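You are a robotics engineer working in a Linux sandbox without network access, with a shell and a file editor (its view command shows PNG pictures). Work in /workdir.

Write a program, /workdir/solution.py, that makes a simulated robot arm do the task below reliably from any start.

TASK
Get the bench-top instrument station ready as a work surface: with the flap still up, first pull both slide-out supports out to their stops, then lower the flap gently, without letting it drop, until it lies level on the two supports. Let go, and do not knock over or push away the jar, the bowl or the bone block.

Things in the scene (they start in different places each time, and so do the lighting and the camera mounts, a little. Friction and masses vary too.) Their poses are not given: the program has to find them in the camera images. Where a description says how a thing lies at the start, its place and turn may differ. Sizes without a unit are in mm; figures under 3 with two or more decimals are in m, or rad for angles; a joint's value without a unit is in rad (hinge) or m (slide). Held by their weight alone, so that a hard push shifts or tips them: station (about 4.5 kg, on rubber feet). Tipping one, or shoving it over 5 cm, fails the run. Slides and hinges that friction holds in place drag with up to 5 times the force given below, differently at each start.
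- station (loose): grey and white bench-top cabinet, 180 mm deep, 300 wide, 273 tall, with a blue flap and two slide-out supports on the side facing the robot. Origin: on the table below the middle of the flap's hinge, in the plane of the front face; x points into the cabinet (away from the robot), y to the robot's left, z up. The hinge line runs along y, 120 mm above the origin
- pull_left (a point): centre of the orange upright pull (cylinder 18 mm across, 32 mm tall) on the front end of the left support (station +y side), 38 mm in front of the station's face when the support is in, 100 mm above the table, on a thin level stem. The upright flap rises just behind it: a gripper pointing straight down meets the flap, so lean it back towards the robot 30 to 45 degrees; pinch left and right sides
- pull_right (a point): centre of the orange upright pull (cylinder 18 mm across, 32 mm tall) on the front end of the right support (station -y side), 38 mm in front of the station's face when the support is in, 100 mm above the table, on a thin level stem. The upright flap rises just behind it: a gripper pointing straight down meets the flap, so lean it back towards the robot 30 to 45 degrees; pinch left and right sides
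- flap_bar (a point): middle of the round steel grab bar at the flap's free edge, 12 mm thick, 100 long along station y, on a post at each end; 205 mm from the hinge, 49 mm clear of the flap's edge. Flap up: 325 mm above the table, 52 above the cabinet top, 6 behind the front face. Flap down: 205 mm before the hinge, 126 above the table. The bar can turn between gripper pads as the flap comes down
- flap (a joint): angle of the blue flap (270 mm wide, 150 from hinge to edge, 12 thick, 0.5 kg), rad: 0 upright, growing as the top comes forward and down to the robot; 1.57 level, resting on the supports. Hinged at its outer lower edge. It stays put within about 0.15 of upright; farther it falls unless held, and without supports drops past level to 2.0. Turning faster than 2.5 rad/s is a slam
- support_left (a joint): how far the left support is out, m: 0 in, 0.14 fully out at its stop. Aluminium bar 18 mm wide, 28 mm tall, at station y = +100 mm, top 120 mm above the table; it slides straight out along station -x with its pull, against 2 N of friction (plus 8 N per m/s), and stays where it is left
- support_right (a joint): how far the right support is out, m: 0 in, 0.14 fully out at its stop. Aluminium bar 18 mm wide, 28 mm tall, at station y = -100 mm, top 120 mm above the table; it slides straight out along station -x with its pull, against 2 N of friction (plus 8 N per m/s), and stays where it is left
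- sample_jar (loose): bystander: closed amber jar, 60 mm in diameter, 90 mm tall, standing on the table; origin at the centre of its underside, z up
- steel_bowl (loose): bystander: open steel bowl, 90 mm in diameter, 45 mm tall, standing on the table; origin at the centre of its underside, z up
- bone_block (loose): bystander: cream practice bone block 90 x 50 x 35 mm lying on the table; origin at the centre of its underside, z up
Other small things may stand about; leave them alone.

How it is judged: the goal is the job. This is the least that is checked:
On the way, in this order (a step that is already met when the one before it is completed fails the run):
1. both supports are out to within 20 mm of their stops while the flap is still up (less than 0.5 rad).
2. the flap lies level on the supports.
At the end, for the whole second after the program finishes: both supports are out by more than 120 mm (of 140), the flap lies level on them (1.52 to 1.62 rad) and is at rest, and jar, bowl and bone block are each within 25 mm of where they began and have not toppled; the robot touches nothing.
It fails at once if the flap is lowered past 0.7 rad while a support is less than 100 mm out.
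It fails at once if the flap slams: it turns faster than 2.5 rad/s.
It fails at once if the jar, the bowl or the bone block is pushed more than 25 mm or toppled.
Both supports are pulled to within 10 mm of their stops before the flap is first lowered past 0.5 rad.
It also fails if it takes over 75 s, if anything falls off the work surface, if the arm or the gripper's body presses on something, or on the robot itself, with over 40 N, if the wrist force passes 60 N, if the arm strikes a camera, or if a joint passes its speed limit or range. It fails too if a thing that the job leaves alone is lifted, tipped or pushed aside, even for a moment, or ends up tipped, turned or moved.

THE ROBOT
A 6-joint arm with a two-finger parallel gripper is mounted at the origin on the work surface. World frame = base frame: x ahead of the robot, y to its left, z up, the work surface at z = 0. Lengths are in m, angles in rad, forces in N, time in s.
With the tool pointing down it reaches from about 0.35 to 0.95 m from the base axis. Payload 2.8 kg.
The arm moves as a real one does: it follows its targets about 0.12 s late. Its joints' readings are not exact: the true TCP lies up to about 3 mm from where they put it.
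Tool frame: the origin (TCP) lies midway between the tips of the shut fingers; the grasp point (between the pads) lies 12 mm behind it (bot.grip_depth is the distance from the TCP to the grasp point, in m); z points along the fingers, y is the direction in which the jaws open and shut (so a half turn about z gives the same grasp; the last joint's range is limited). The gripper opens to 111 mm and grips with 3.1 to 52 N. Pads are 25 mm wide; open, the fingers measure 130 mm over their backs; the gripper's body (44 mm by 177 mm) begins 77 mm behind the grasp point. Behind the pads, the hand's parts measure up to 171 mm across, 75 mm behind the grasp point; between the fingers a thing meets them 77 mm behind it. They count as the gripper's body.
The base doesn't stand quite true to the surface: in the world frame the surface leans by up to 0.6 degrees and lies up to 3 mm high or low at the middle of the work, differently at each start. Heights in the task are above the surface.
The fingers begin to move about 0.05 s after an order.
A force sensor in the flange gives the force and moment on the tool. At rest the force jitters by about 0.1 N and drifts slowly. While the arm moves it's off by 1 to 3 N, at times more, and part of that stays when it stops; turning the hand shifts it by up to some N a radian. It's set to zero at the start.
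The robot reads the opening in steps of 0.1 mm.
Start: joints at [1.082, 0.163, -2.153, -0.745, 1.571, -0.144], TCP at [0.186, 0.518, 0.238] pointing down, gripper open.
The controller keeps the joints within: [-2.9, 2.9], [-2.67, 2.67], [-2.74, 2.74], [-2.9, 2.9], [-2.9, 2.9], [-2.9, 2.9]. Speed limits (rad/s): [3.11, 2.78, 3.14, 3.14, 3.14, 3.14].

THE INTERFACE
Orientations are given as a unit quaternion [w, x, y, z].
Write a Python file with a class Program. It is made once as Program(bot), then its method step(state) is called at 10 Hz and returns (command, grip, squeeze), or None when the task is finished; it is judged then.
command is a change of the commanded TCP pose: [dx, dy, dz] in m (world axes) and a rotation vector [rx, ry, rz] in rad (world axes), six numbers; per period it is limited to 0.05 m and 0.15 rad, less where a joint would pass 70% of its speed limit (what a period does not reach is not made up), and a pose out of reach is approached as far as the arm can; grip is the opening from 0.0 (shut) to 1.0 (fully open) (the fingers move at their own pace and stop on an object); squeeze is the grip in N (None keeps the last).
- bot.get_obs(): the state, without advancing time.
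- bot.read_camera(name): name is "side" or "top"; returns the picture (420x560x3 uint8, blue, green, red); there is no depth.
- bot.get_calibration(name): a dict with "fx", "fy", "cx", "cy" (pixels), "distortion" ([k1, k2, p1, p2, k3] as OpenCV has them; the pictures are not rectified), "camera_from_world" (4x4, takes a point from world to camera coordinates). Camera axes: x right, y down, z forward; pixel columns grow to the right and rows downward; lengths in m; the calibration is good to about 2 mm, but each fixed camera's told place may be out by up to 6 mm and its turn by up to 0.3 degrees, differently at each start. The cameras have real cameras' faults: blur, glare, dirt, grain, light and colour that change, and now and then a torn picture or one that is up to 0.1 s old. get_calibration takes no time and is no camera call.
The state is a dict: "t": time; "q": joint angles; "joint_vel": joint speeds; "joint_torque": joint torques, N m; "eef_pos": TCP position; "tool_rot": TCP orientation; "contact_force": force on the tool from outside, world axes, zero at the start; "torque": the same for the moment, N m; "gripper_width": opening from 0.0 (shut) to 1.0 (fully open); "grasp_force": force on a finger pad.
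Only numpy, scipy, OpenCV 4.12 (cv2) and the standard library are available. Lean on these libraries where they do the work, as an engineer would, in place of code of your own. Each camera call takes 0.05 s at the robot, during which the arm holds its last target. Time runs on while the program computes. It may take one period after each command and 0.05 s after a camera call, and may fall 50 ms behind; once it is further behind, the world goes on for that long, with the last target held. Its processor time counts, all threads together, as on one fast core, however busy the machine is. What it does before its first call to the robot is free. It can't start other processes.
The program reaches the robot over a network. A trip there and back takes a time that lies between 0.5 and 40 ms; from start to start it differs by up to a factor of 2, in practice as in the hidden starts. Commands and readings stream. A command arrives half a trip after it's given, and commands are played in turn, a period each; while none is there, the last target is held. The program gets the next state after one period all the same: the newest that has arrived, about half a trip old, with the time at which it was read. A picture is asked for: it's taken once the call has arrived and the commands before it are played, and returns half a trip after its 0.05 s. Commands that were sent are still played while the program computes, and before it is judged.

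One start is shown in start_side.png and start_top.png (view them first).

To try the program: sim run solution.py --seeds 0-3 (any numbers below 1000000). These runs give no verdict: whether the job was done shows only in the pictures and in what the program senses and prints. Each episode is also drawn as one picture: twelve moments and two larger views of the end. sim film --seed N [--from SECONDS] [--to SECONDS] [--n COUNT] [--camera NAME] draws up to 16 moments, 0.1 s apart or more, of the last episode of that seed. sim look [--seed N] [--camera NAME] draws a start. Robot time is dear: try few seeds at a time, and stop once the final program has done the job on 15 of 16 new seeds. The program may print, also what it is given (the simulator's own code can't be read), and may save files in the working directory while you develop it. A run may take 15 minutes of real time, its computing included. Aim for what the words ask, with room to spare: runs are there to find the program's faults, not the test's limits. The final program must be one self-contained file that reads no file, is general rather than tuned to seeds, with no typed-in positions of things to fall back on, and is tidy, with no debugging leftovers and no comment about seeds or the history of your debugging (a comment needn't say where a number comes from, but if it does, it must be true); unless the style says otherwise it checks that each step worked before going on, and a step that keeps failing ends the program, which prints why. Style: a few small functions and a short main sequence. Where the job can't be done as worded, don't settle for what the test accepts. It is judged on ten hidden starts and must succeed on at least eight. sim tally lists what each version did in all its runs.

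View /workdir/start_side.png

View /workdir/start_top.png

```bash
cd /workdir; ls -la; sim --help; sim run --help; sim look --help; nproc; python3 -V
```

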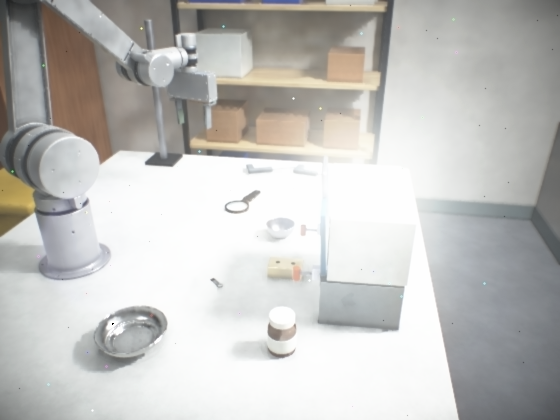

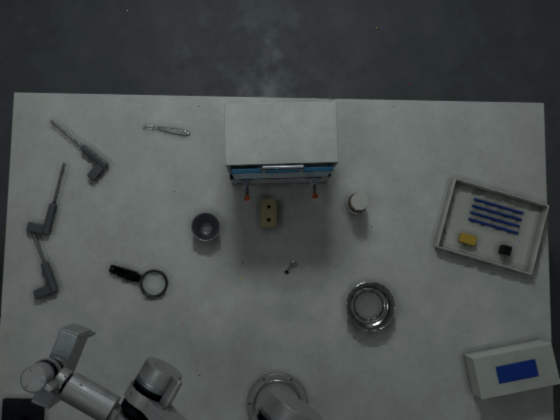

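```text
total 412
drwxr-xr-x  3 agent agent   4096 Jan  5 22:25 .
drwxr-xr-x 23 root  root    4096 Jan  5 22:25 ..
drwxr-xr-x  2 agent agent   4096 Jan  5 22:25 pics
-rw-r--r--  1 agent agent 195354 Jan  1  1970 start_side.png
-rw-r--r--  1 agent agent 211221 Jan  1  1970 start_top.png
usage: sim [-h] {run,look,film,tally} ...

positional arguments:
  {run,look,film,tally}

options:
  -h, --help            show this help message and exit
usage: sim run [-h] [--seeds SEEDS] [--film] program

positional arguments:
  program

options:
  -h, --help     show this help message and exit
  --seeds SEEDS
  --film
usage: sim look [-h] [--seed SEED] [--camera CAMERA]

options:
  -h, --help       show this help message and exit
  --seed SEED
  --camera CAMERA
4
Python 3.13.15
```

```bash
cd /workdir; mkdir -p data; cat > grab.py <<'E'
import numpy as np, pickle, time, os
class Program:
    def __init__(s,bot):
        s.bot=bot
    def step(s,st):
        b=s.bot
        d={'st':st,'gd':b.grip_depth}
        for n in('side','top'):
            d[n]=[b.read_camera(n) for i in range(5)]
            d[n+'_cal']=b.get_calibration(n)
        print(st,d['side_cal'],d['top_cal'],dir(b))
        k=len(os.listdir('data'))
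        fn='data/%d.pkl'%time.time_ns(); print(fn)
        pickle.dump(d,open(fn,'wb'))
        return None
E
time sim run grab.py --seeds 0-3; ls data pics; sim tally; sim look --seed 5
```

```text
seed 0: ran (2.17 s)
  peaks (forces smoothed over 0.04 s; joint_speed as a share of its limit): {'wrist_N': 0.02, 'joint_speed': 0.0}
  printed:
    {'t': 0.0, 'q': array([ 1.08159323,  0.16307972, -2.15381169, -0.74449028,  1.57080112,
           -0.14441935]), 'joint_vel': array([ 9.90212142e-04, -6.69346884e-04, -1.83315623e-03, -8.09663370e-04,
           -1.51453161e-03,  4.84978636e-05]), 'joint_torque': array([-2.37967384e-02, -2.29573754e+01,  1.64992764e+01, -4.36729616e+00,
           -4.76686450e-03,  3.54922175e-03]), 'eef_pos': array([0.18569806, 0.51723028, 0.23784484]), 'tool_rot': array([ 3.60245775e-04,  8.17921850e-01,  5.75328779e-01, -7.16991825e-04]), 'contact_force': array([0., 0., 0.]), 'torque': array([-3.64793986e-05, -5.13276792e-04,  3.10486469e-04]), 'grasp_force': 0.0, 'gripper_width': 1.0005767844268205} {'fx': 467.80125, 'fy': 467.80125, 'cx': 279.5, 'cy': 209.5, 'distortion': array([0., 0., 0., 0., 0.]), 'camera_from_world': array([[ 0.99135065,  0.13089019,  0.00957375, -0.58658911],
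           [ 0.06512837, -0.42731935, -0.90175189,  0.15461289],
           [-0.11393943,  0.89457584, -0.43214798,  1.27150889],
           [ 0.        ,  0.        ,  0.        ,  1.        ]])} {'fx': 532.2566666666668, 'fy': 531.6966666666667, 'cx': 275.9533333333333, 'cy': 212.25333333333336, 'distortion': array([0., 0., 0., 0., 0.]), 'camera_from_world': array([[-0.00733693, -0.99996332, -0.00441893,  0.02789519],
           [-0.99306856,  0.0078046 , -0.11727715,  0.60385099],
           [ 0.11730733,  0.00352784, -0.99308939,  1.59031568],
           [ 0.        ,  0.        ,  0.        ,  1.        ]])} ['PlanningError', '__class__', '__delattr__', '__dict__', '__dir__', '__doc__', '__eq__', '__format__', '__ge__', '__getattribute__', '__getstate__', '__gt__', '__hash__', '__init__', '__init_subclass__', '__le__', '__lt__', '__module__', '__ne__', '__new__', '__reduce__', '__reduce_ex__', '__repr__', '__setattr__', '__sizeof__', '__str__', '__subclasshook__', '__weakref__', 'get_calibration', 'get_obs', 'grip_depth', 'read_camera']
    data/1799187934521040470.pkl
seed 1: ran (2.03 s)
  peaks (forces smoothed over 0.04 s; joint_speed as a share of its limit): {'wrist_N': 0.02, 'joint_speed': 0.0}
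  printed:
    {'t': 0.0, 'q': array([ 1.08160674,  0.16308426, -2.15382789, -0.74449836,  1.57080514,
           -0.14439551]), 'joint_vel': array([-0.00037609,  0.00044056, -0.00138655, -0.0003024 ,  0.0019039 ,
            0.00133935]), 'joint_torque': array([-1.89861996e-01, -3.01359206e+01,  2.23375328e+01, -4.37390715e+00,
            1.42488873e-03,  8.33556545e-03]), 'eef_pos': array([0.18568742, 0.51722793, 0.23783643]), 'tool_rot': array([ 3.61325055e-04,  8.17924816e-01,  5.75324554e-01, -7.23535884e-04]), 'contact_force': array([0., 0., 0.]), 'torque': array([0.00594917, 0.00396588, 0.00224171]), 'grasp_force': 0.0, 'gripper_width': 1.0005767844268205} {'fx': 467.80125, 'fy': 467.80125, 'cx': 279.5, 'cy': 209.5, 'distortion': array([0., 0., 0., 0., 0.]), 'camera_from_world': array([[ 0.99275107,  0.11540912, -0.03355675, -0.57992315],
           [ 0.02219843, -0.45046316, -0.892519  ,  0.17912999],
           [-0.11812091,  0.88530429, -0.44975968,  1.26920465],
           [ 0.        ,  0.        ,  0.        ,  1.        ]])} {'fx': 532.2566666666668, 'fy': 531.6966666666667, 'cx': 275.9533333333333, 'cy': 212.25333333333336, 'distortion': array([0., 0., 0., 0., 0.]), 'camera_from_world': array([[-2.00783562e-02, -9.99792371e-01, -3.47497401e-03,
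             5.22584625e-02],
           [-9.93015029e-01,  2.03461969e-02, -1.16220415e-01,
             5.99802517e-01],
           [ 1.16266987e-01,  1.11718652e-03, -9.93217368e-01,
             1.61104576e+00],
           [ 0.00000000e+00,  0.00000000e+00,  0.00000000e+00,
             1.00000000e+00]])} ['PlanningError', '__class__', '__delattr__', '__dict__', '__dir__', '__doc__', '__eq__', '__format__', '__ge__', '__getattribute__', '__getstate__', '__gt__', '__hash__', '__init__', '__init_subclass__', '__le__', '__lt__', '__module__', '__ne__', '__new__', '__reduce__', '__reduce_ex__', '__repr__', '__setattr__', '__sizeof__', '__str__', '__subclasshook__', '__weakref__', 'get_calibration', 'get_obs', 'grip_depth', 'read_camera']
    data/1799187934533506239.pkl
seed 2: ran (2.18 s)
  peaks (forces smoothed over 0.04 s; joint_speed as a share of its limit): {'wrist_N': 0.01, 'joint_speed': 0.0}
  printed:
    {'t': 0.0, 'q': array([ 1.08161339,  0.16308926, -2.1538179 , -0.74449148,  1.57079356,
           -0.14438842]), 'joint_vel': array([-0.00061186, -0.0007043 ,  0.0011907 ,  0.0009936 ,  0.00099088,
           -0.00107201]), 'joint_torque': array([ 1.70397033e-02, -3.05192475e+01,  1.64733838e+01, -4.36555595e+00,
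           -3.14457008e-03, -6.38741860e-03]), 'eef_pos': array([0.18568767, 0.51723037, 0.23783696]), 'tool_rot': array([ 3.66925357e-04,  8.17924940e-01,  5.75324375e-01, -7.21763042e-04]), 'contact_force': array([0., 0., 0.]), 'torque': array([-9.13265074e-05,  8.64284409e-04,  6.51751213e-04]), 'grasp_force': 0.0, 'gripper_width': 1.0005767844268205} {'fx': 467.80125, 'fy': 467.80125, 'cx': 279.5, 'cy': 209.5, 'distortion': array([0., 0., 0., 0., 0.]), 'camera_from_world': array([[ 0.99220196,  0.12366844,  0.01553677, -0.59561328],
           [ 0.07147981, -0.46246015, -0.88375407,  0.13907592],
           [-0.10210735,  0.87797308, -0.46769366,  1.27055251],
           [ 0.        ,  0.        ,  0.        ,  1.        ]])} {'fx': 532.2566666666668, 'fy': 531.6966666666667, 'cx': 275.9533333333333, 'cy': 212.25333333333336, 'distortion': array([0., 0., 0., 0., 0.]), 'camera_from_world': array([[ 0.01451158, -0.99979316,  0.01424976,  0.01295775],
           [-0.99221865, -0.0161612 , -0.12345428,  0.6081161 ],
           [ 0.12365903, -0.01234736, -0.99224795,  1.61079445],
           [ 0.        ,  0.        ,  0.        ,  1.        ]])} ['PlanningError', '__class__', '__delattr__', '__dict__', '__dir__', '__doc__', '__eq__', '__format__', '__ge__', '__getattribute__', '__getstate__', '__gt__', '__hash__', '__init__', '__init_subclass__', '__le__', '__lt__', '__module__', '__ne__', '__new__', '__reduce__', '__reduce_ex__', '__repr__', '__setattr__', '__sizeof__', '__str__', '__subclasshook__', '__weakref__', 'get_calibration', 'get_obs', 'grip_depth', 'read_camera']
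    data/1799187934574509777.pkl
seed 3: ran (2.02 s)
  peaks (forces smoothed over 0.04 s; joint_speed as a share of its limit): {'wrist_N': 0.02, 'joint_speed': 0.0}
  printed:
    {'t': 0.0, 'q': array([ 1.0815991 ,  0.16308764, -2.15382668, -0.74449254,  1.57081253,
           -0.14440038]), 'joint_vel': array([-0.00094598,  0.00082538,  0.00062515,  0.0007321 , -0.00030346,
           -0.00093959]), 'joint_torque': array([ 2.19851574e-01, -3.05408513e+01,  1.64676009e+01, -4.35534465e+00,
            9.01094100e-03, -1.28622502e-03]), 'eef_pos': array([0.1856894 , 0.51722645, 0.23783389]), 'tool_rot': array([ 3.59828380e-04,  8.17925612e-01,  5.75323415e-01, -7.28774585e-04]), 'contact_force': array([0., 0., 0.]), 'torque': array([-0.00468345,  0.00073356,  0.00357031]), 'grasp_force': 0.0, 'gripper_width': 1.0005767844268205} {'fx': 467.80125, 'fy': 467.80125, 'cx': 279.5, 'cy': 209.5, 'distortion': array([0., 0., 0., 0., 0.]), 'camera_from_world': array([[ 0.99170908,  0.12712091,  0.01879808, -0.57301214],
           [ 0.07279805, -0.43521985, -0.89737625,  0.15112513],
           [-0.10589398,  0.89130464, -0.44086563,  1.24255474],
           [ 0.        ,  0.        ,  0.        ,  1.        ]])} {'fx': 532.2566666666668, 'fy': 531.6966666666667, 'cx': 275.9533333333333, 'cy': 212.25333333333336, 'distortion': array([0., 0., 0., 0., 0.]), 'camera_from_world': array([[ 0.02338873, -0.99969751, -0.00760594,  0.0359338 ],
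           [-0.99394851, -0.0224361 , -0.10753127,  0.58134082],
           [ 0.10732809,  0.01007493, -0.99417261,  1.61755522],
           [ 0.        ,  0.        ,  0.        ,  1.        ]])} ['PlanningError', '__class__', '__delattr__', '__dict__', '__dir__', '__doc__', '__eq__', '__format__', '__ge__', '__getattribute__', '__getstate__', '__gt__', '__hash__', '__init__', '__init_subclass__', '__le__', '__lt__', '__module__', '__ne__', '__new__', '__reduce__', '__reduce_ex__', '__repr__', '__setattr__', '__sizeof__', '__str__', '__subclasshook__', '__weakref__', 'get_calibration', 'get_obs', 'grip_depth', 'read_camera']
    data/1799187934821078512.pkl
4 run
data:
1799187934521040470.pkl
1799187934533506239.pkl
1799187934574509777.pkl
1799187934821078512.pkl

pics:
version 1, grab.py: 4 runs, on seeds 0-3; peak wrist force 0 N, highest fall 0 mm, largest shift of a thing to be left alone 0 mm
The program as it stands hasn't run.
picture: /workdir/pics/look_1.png

real	0m5.295s
user	0m0.022s
sys	0m0.004s
```

```bash
cd /workdir; cat > grab.py <<'E'
import numpy as np, pickle, time, os
class Program:
    def __init__(s,bot):
        s.bot=bot
    def step(s,st):
        b=s.bot
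        d={'st':st,'gd':b.grip_depth}
        for n in('side','top'):
            d[n]=[b.read_camera(n) for i in range(5)]
            d[n+'_cal']=b.get_calibration(n)
        fn='data/%d.pkl'%time.time_ns(); print(fn)
        pickle.dump(d,open(fn,'wb'))
        return None
E
cd data; i=0; for f in 179*.pkl; do mv $f s$i.pkl; i=$((i+1)); done; cd ..
sim run grab.py --seeds 4-15 | awk '/^seed/{s=$2; sub(":","",s)} /data\//{system("mv " $1 " data/s" s ".pkl")}'; ls data pics
cat > mont.py <<'E'
import pickle,cv2,numpy as np
for n in('side','top'):
    ims=[np.median(pickle.load(open(f'data/s{i}.pkl','rb'))[n],axis=0).astype('u1') for i in range(16)]
    if n=='side': ims=[cv2.resize(i[100:400,170:470],None,fx=1.6,fy=1.6,interpolation=cv2.INTER_CUBIC) for i in ims]
    else: ims=[cv2.resize(i[60:300,160:400],None,fx=2,fy=2,interpolation=cv2.INTER_CUBIC) for i in ims]
    cv2.imwrite(f'm_{n}.png',np.vstack([np.hstack(ims[4*r:4*r+4]) for r in range(4)]))
E
python3 mont.py
```

View /workdir/m_side.png

View /workdir/m_top.png

View /workdir/pics/look_1.png

```text
data:
s0.pkl
s1.pkl
s10.pkl
s11.pkl
s12.pkl
s13.pkl
s14.pkl
s15.pkl
s2.pkl
s3.pkl
s4.pkl
s5.pkl
s6.pkl
s7.pkl
s8.pkl
s9.pkl

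pics:
look_1.png
```

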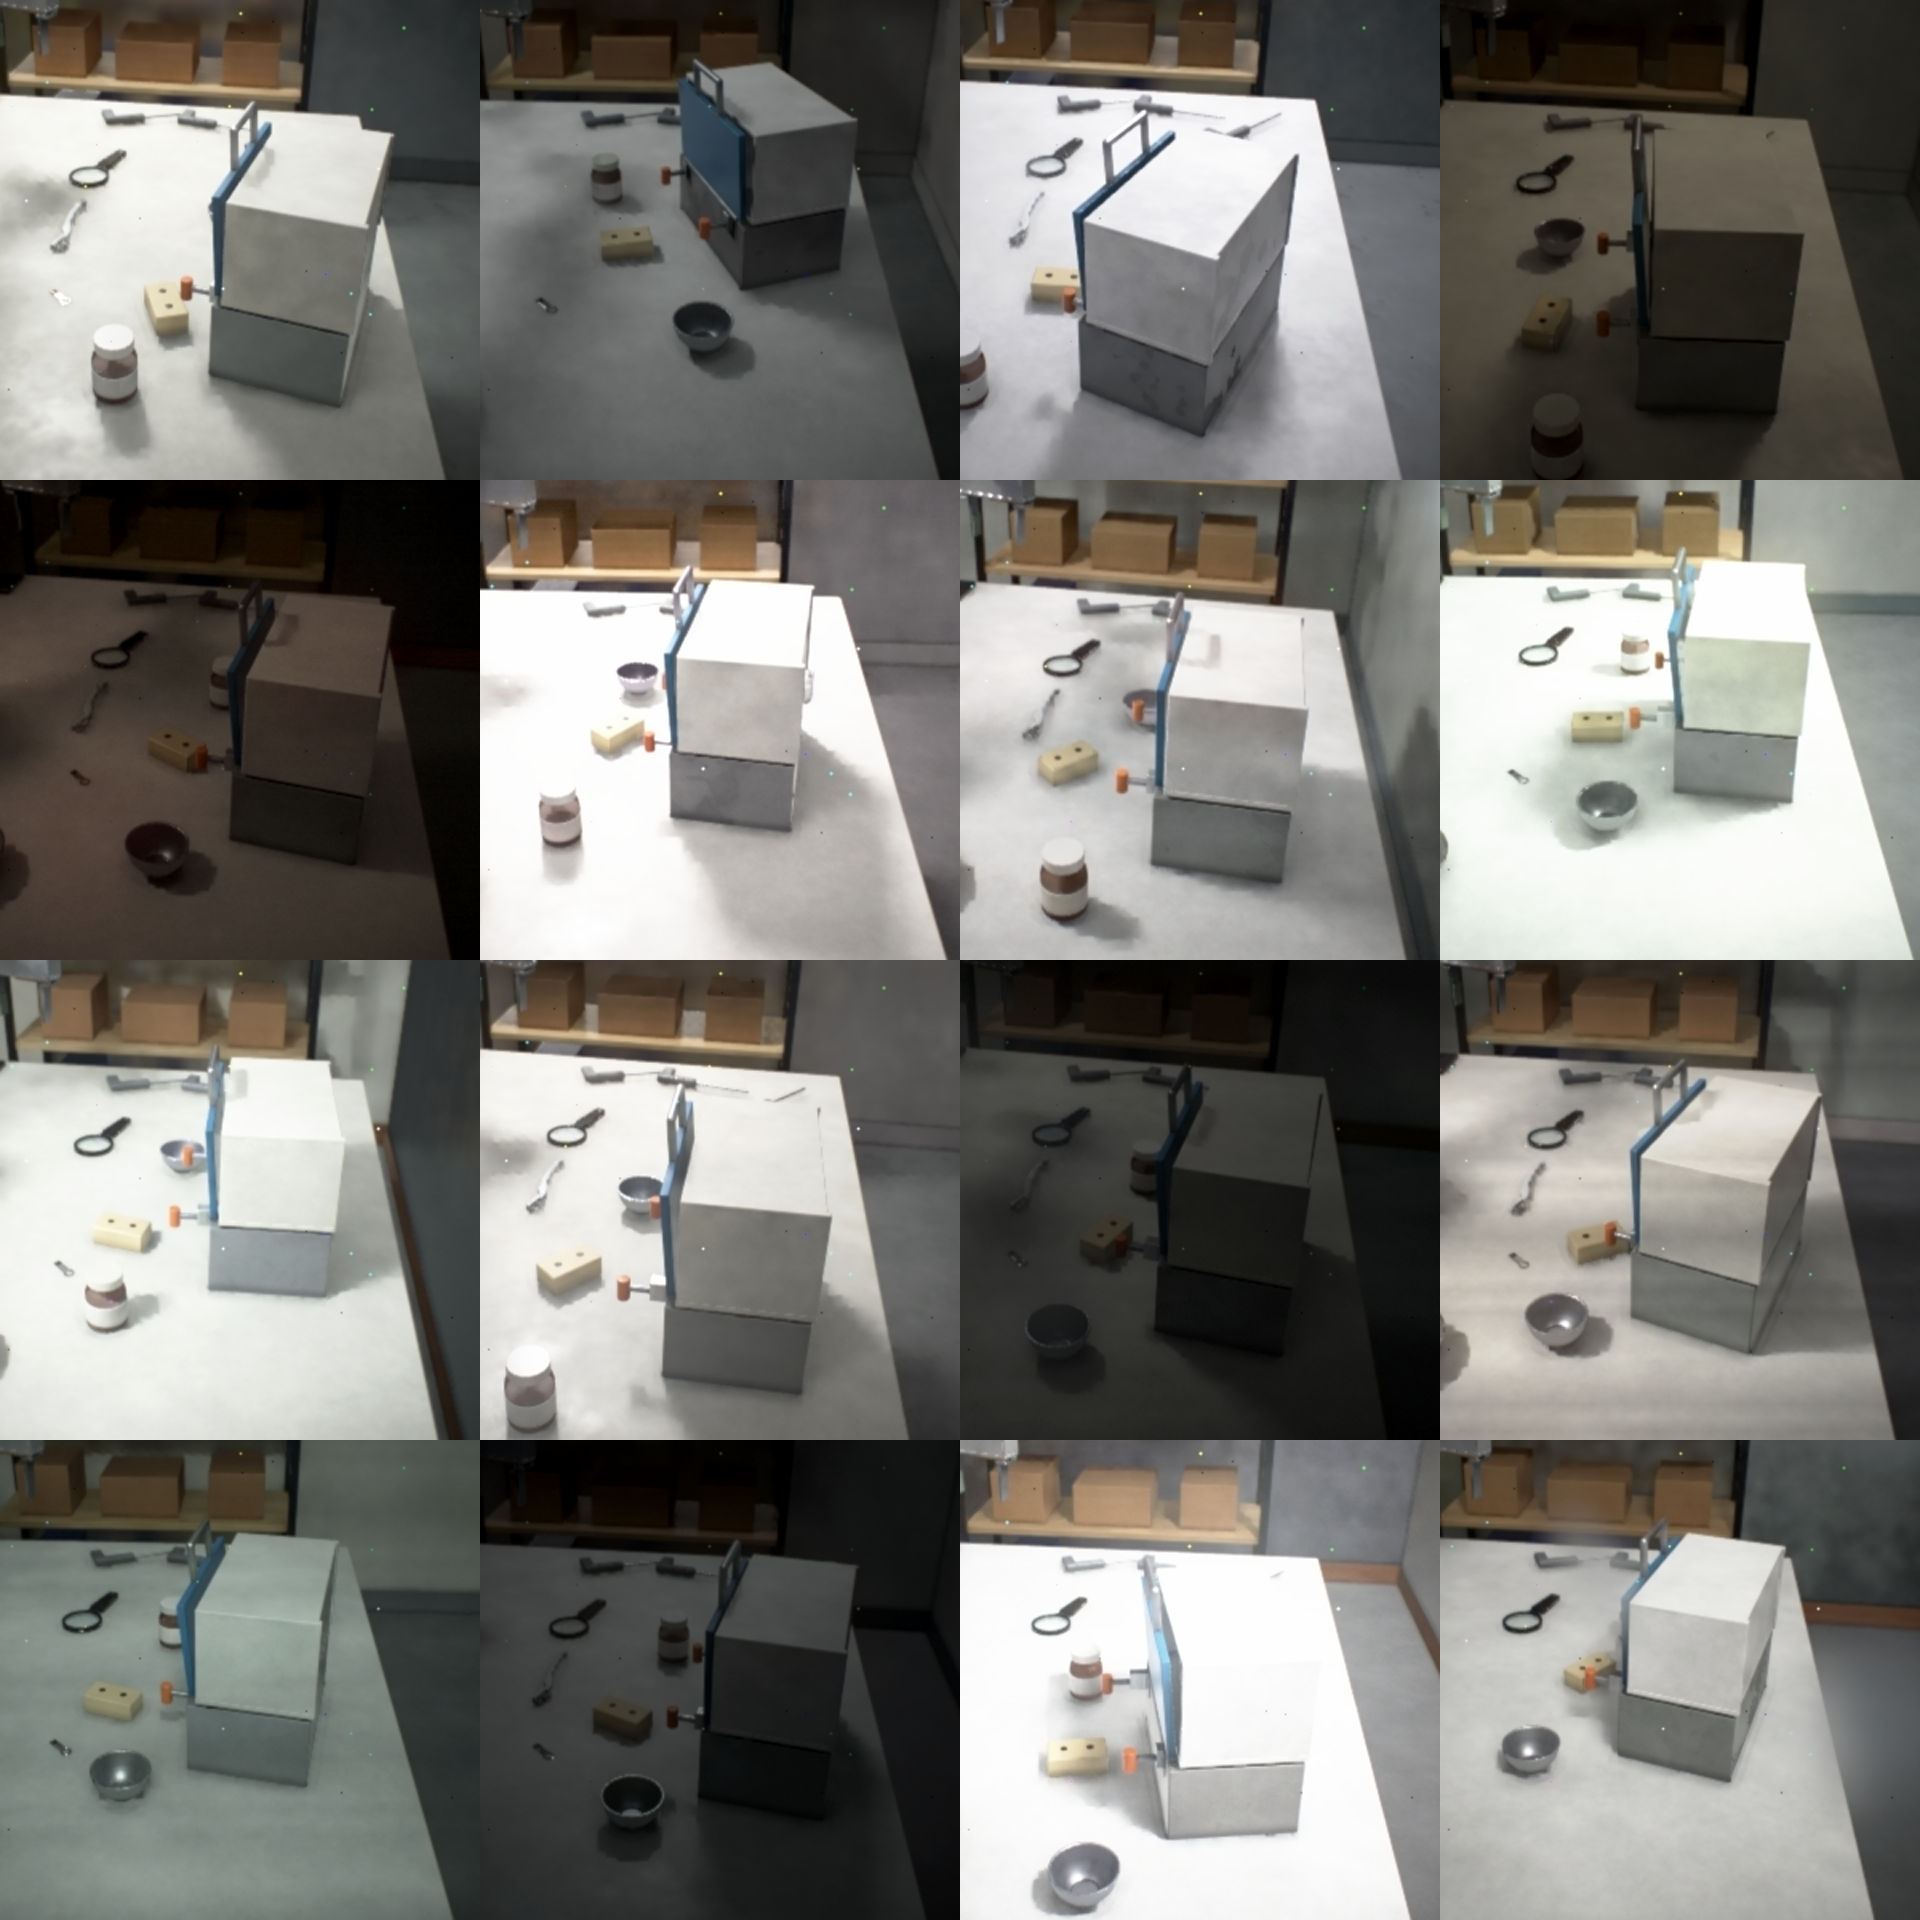

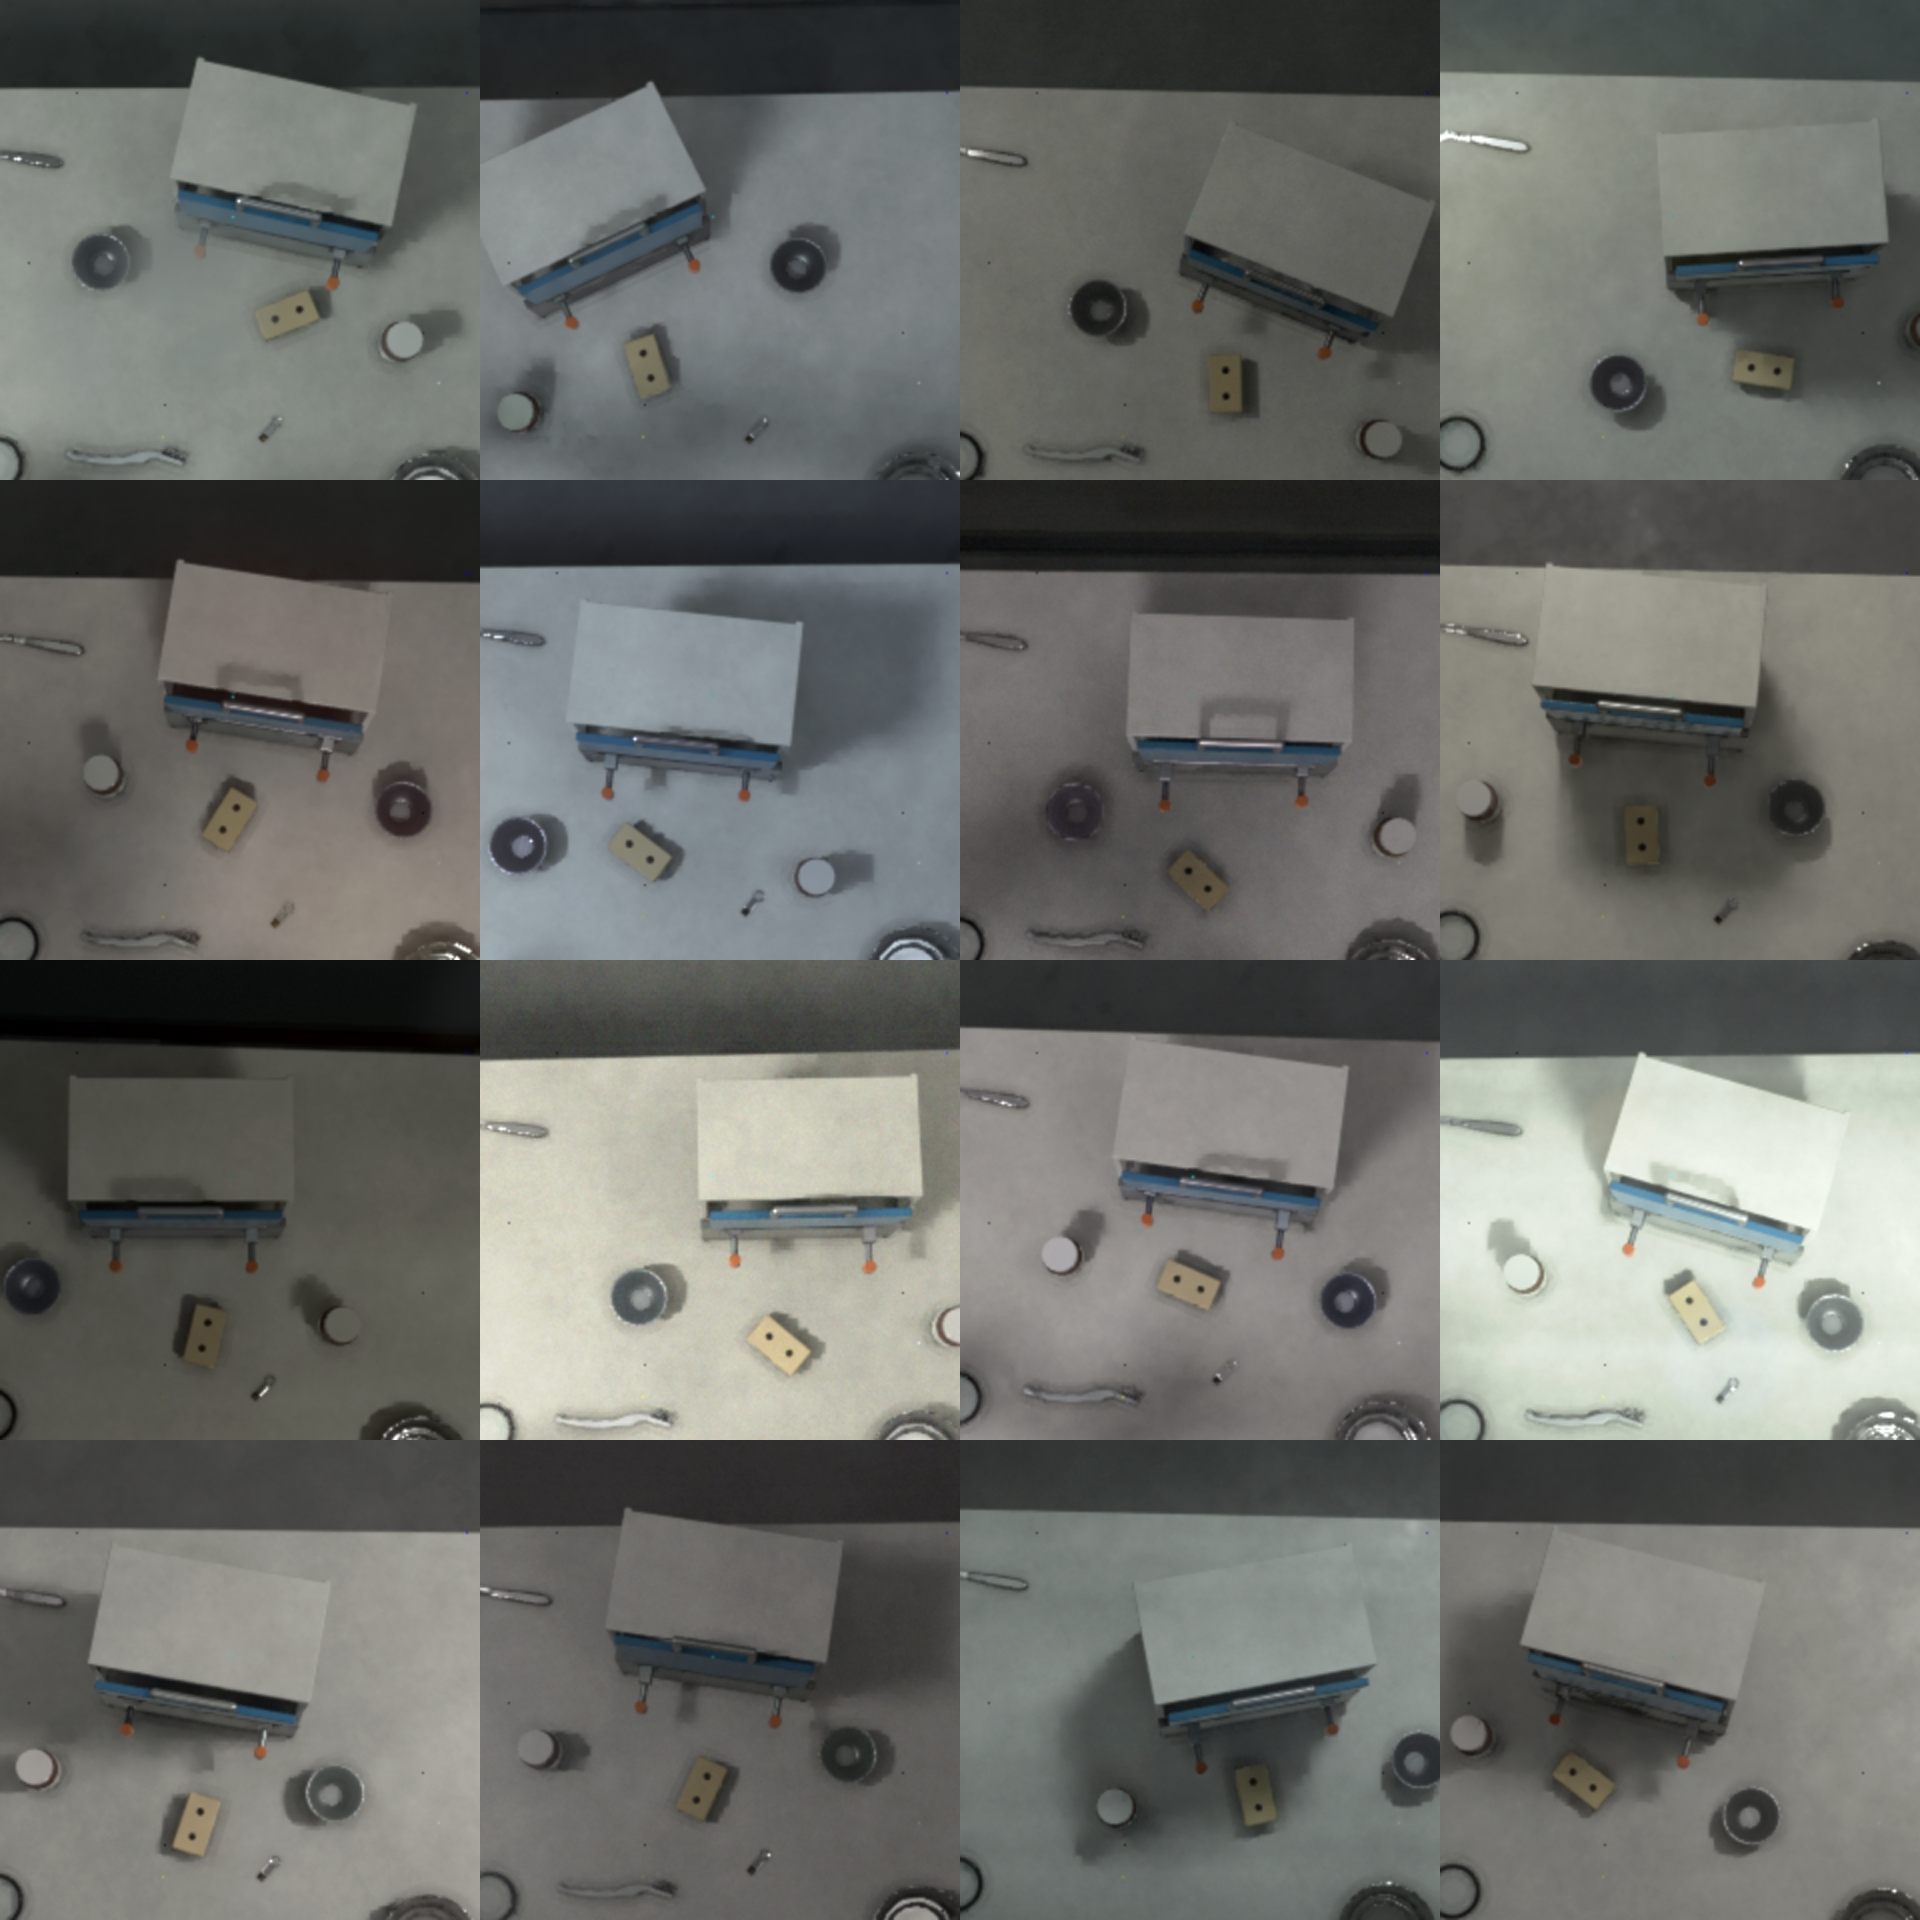

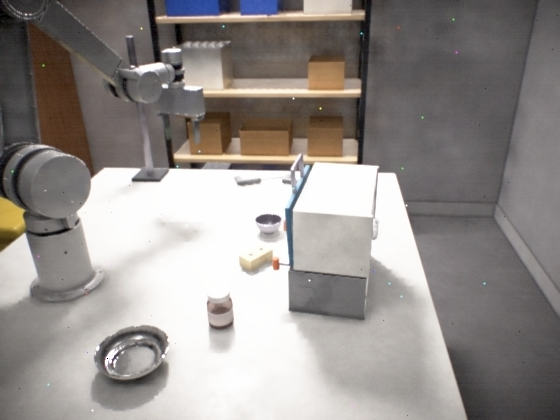

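```bash
cd /workdir; cat > z.py <<'E'
import pickle,cv2,numpy as np
out=[]
for i in [0,1,2,3,6,9,12,13,14,15]:
    d=pickle.load(open(f'data/s{i}.pkl','rb'))
    im=np.mean(d['top'],axis=0).astype('f4')
    b=cv2.GaussianBlur((im[...,0]-im[...,2])/(im.sum(2)+30),(0,0),1); b-=np.median(b); b[:,420:]=0;b[300:]=0; b[:110]=0
    ys,xs=np.nonzero(b>.1); x,y=int(np.median(xs)),int(np.median(ys))
    c=im[y-35:y+35,x-70:x+70]; c=c/np.percentile(c,95)*220
    out.append(cv2.resize(np.clip(c,0,255).astype('u1'),None,fx=6,fy=6,interpolation=cv2.INTER_CUBIC))
    for n in('top','side'): print(n,np.linalg.inv(d[n+'_cal']['camera_from_world'])[:3,3],d[n+'_cal']['distortion'],end=' ')
    print(d['gd'])
cv2.imwrite('z.png',np.vstack([np.hstack(out[2*r:2*r+2]) for r in range(5)]))
E
python3 z.py
```

View /workdir/z.png

```text
top [0.41331441 0.01757097 1.65026682] [0. 0. 0. 0. 0.] side [ 0.7163208  -0.99461329  0.69451832] [0. 0. 0. 0. 0.] 0.0115
top [0.40935074 0.03824407 1.67000953] [0. 0. 0. 0. 0.] side [ 0.72166253 -0.97601243  0.71125366] [0. 0. 0. 0. 0.] 0.0115
top [0.40400682 0.04267201 1.67319737] [0. 0. 0. 0. 0.] side [ 0.71076029 -0.97753527  0.72639217] [0. 0. 0. 0. 0.] 0.0115
top [0.40337328 0.03266918 1.67091471] [0. 0. 0. 0. 0.] side [ 0.6888388  -0.96888032  0.69418731] [0. 0. 0. 0. 0.] 0.0115
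top [0.44449923 0.02028034 1.66553041] [0. 0. 0. 0. 0.] side [ 0.72142287 -0.99140653  0.71046269] [0. 0. 0. 0. 0.] 0.0115
top [0.41714126 0.04261072 1.6737314 ] [0. 0. 0. 0. 0.] side [ 0.73416379 -0.97162527  0.72206231] [0. 0. 0. 0. 0.] 0.0115
top [0.40419069 0.0519075  1.6620064 ] [0. 0. 0. 0. 0.] side [ 0.69438431 -0.96839895  0.73687521] [0. 0. 0. 0. 0.] 0.0115
top [0.43955031 0.02989207 1.67632173] [0. 0. 0. 0. 0.] side [ 0.70695286 -0.98622391  0.72472884] [0. 0. 0. 0. 0.] 0.0115
top [0.41898936 0.04312926 1.66539727] [0. 0. 0. 0. 0.] side [ 0.70412191 -0.99119511  0.71998378] [0. 0. 0. 0. 0.] 0.0115
top [0.39994793 0.02846213 1.67118746] [0. 0. 0. 0. 0.] side [ 0.70969455 -0.98467581  0.71767475] [0. 0. 0. 0. 0.] 0.0115
```

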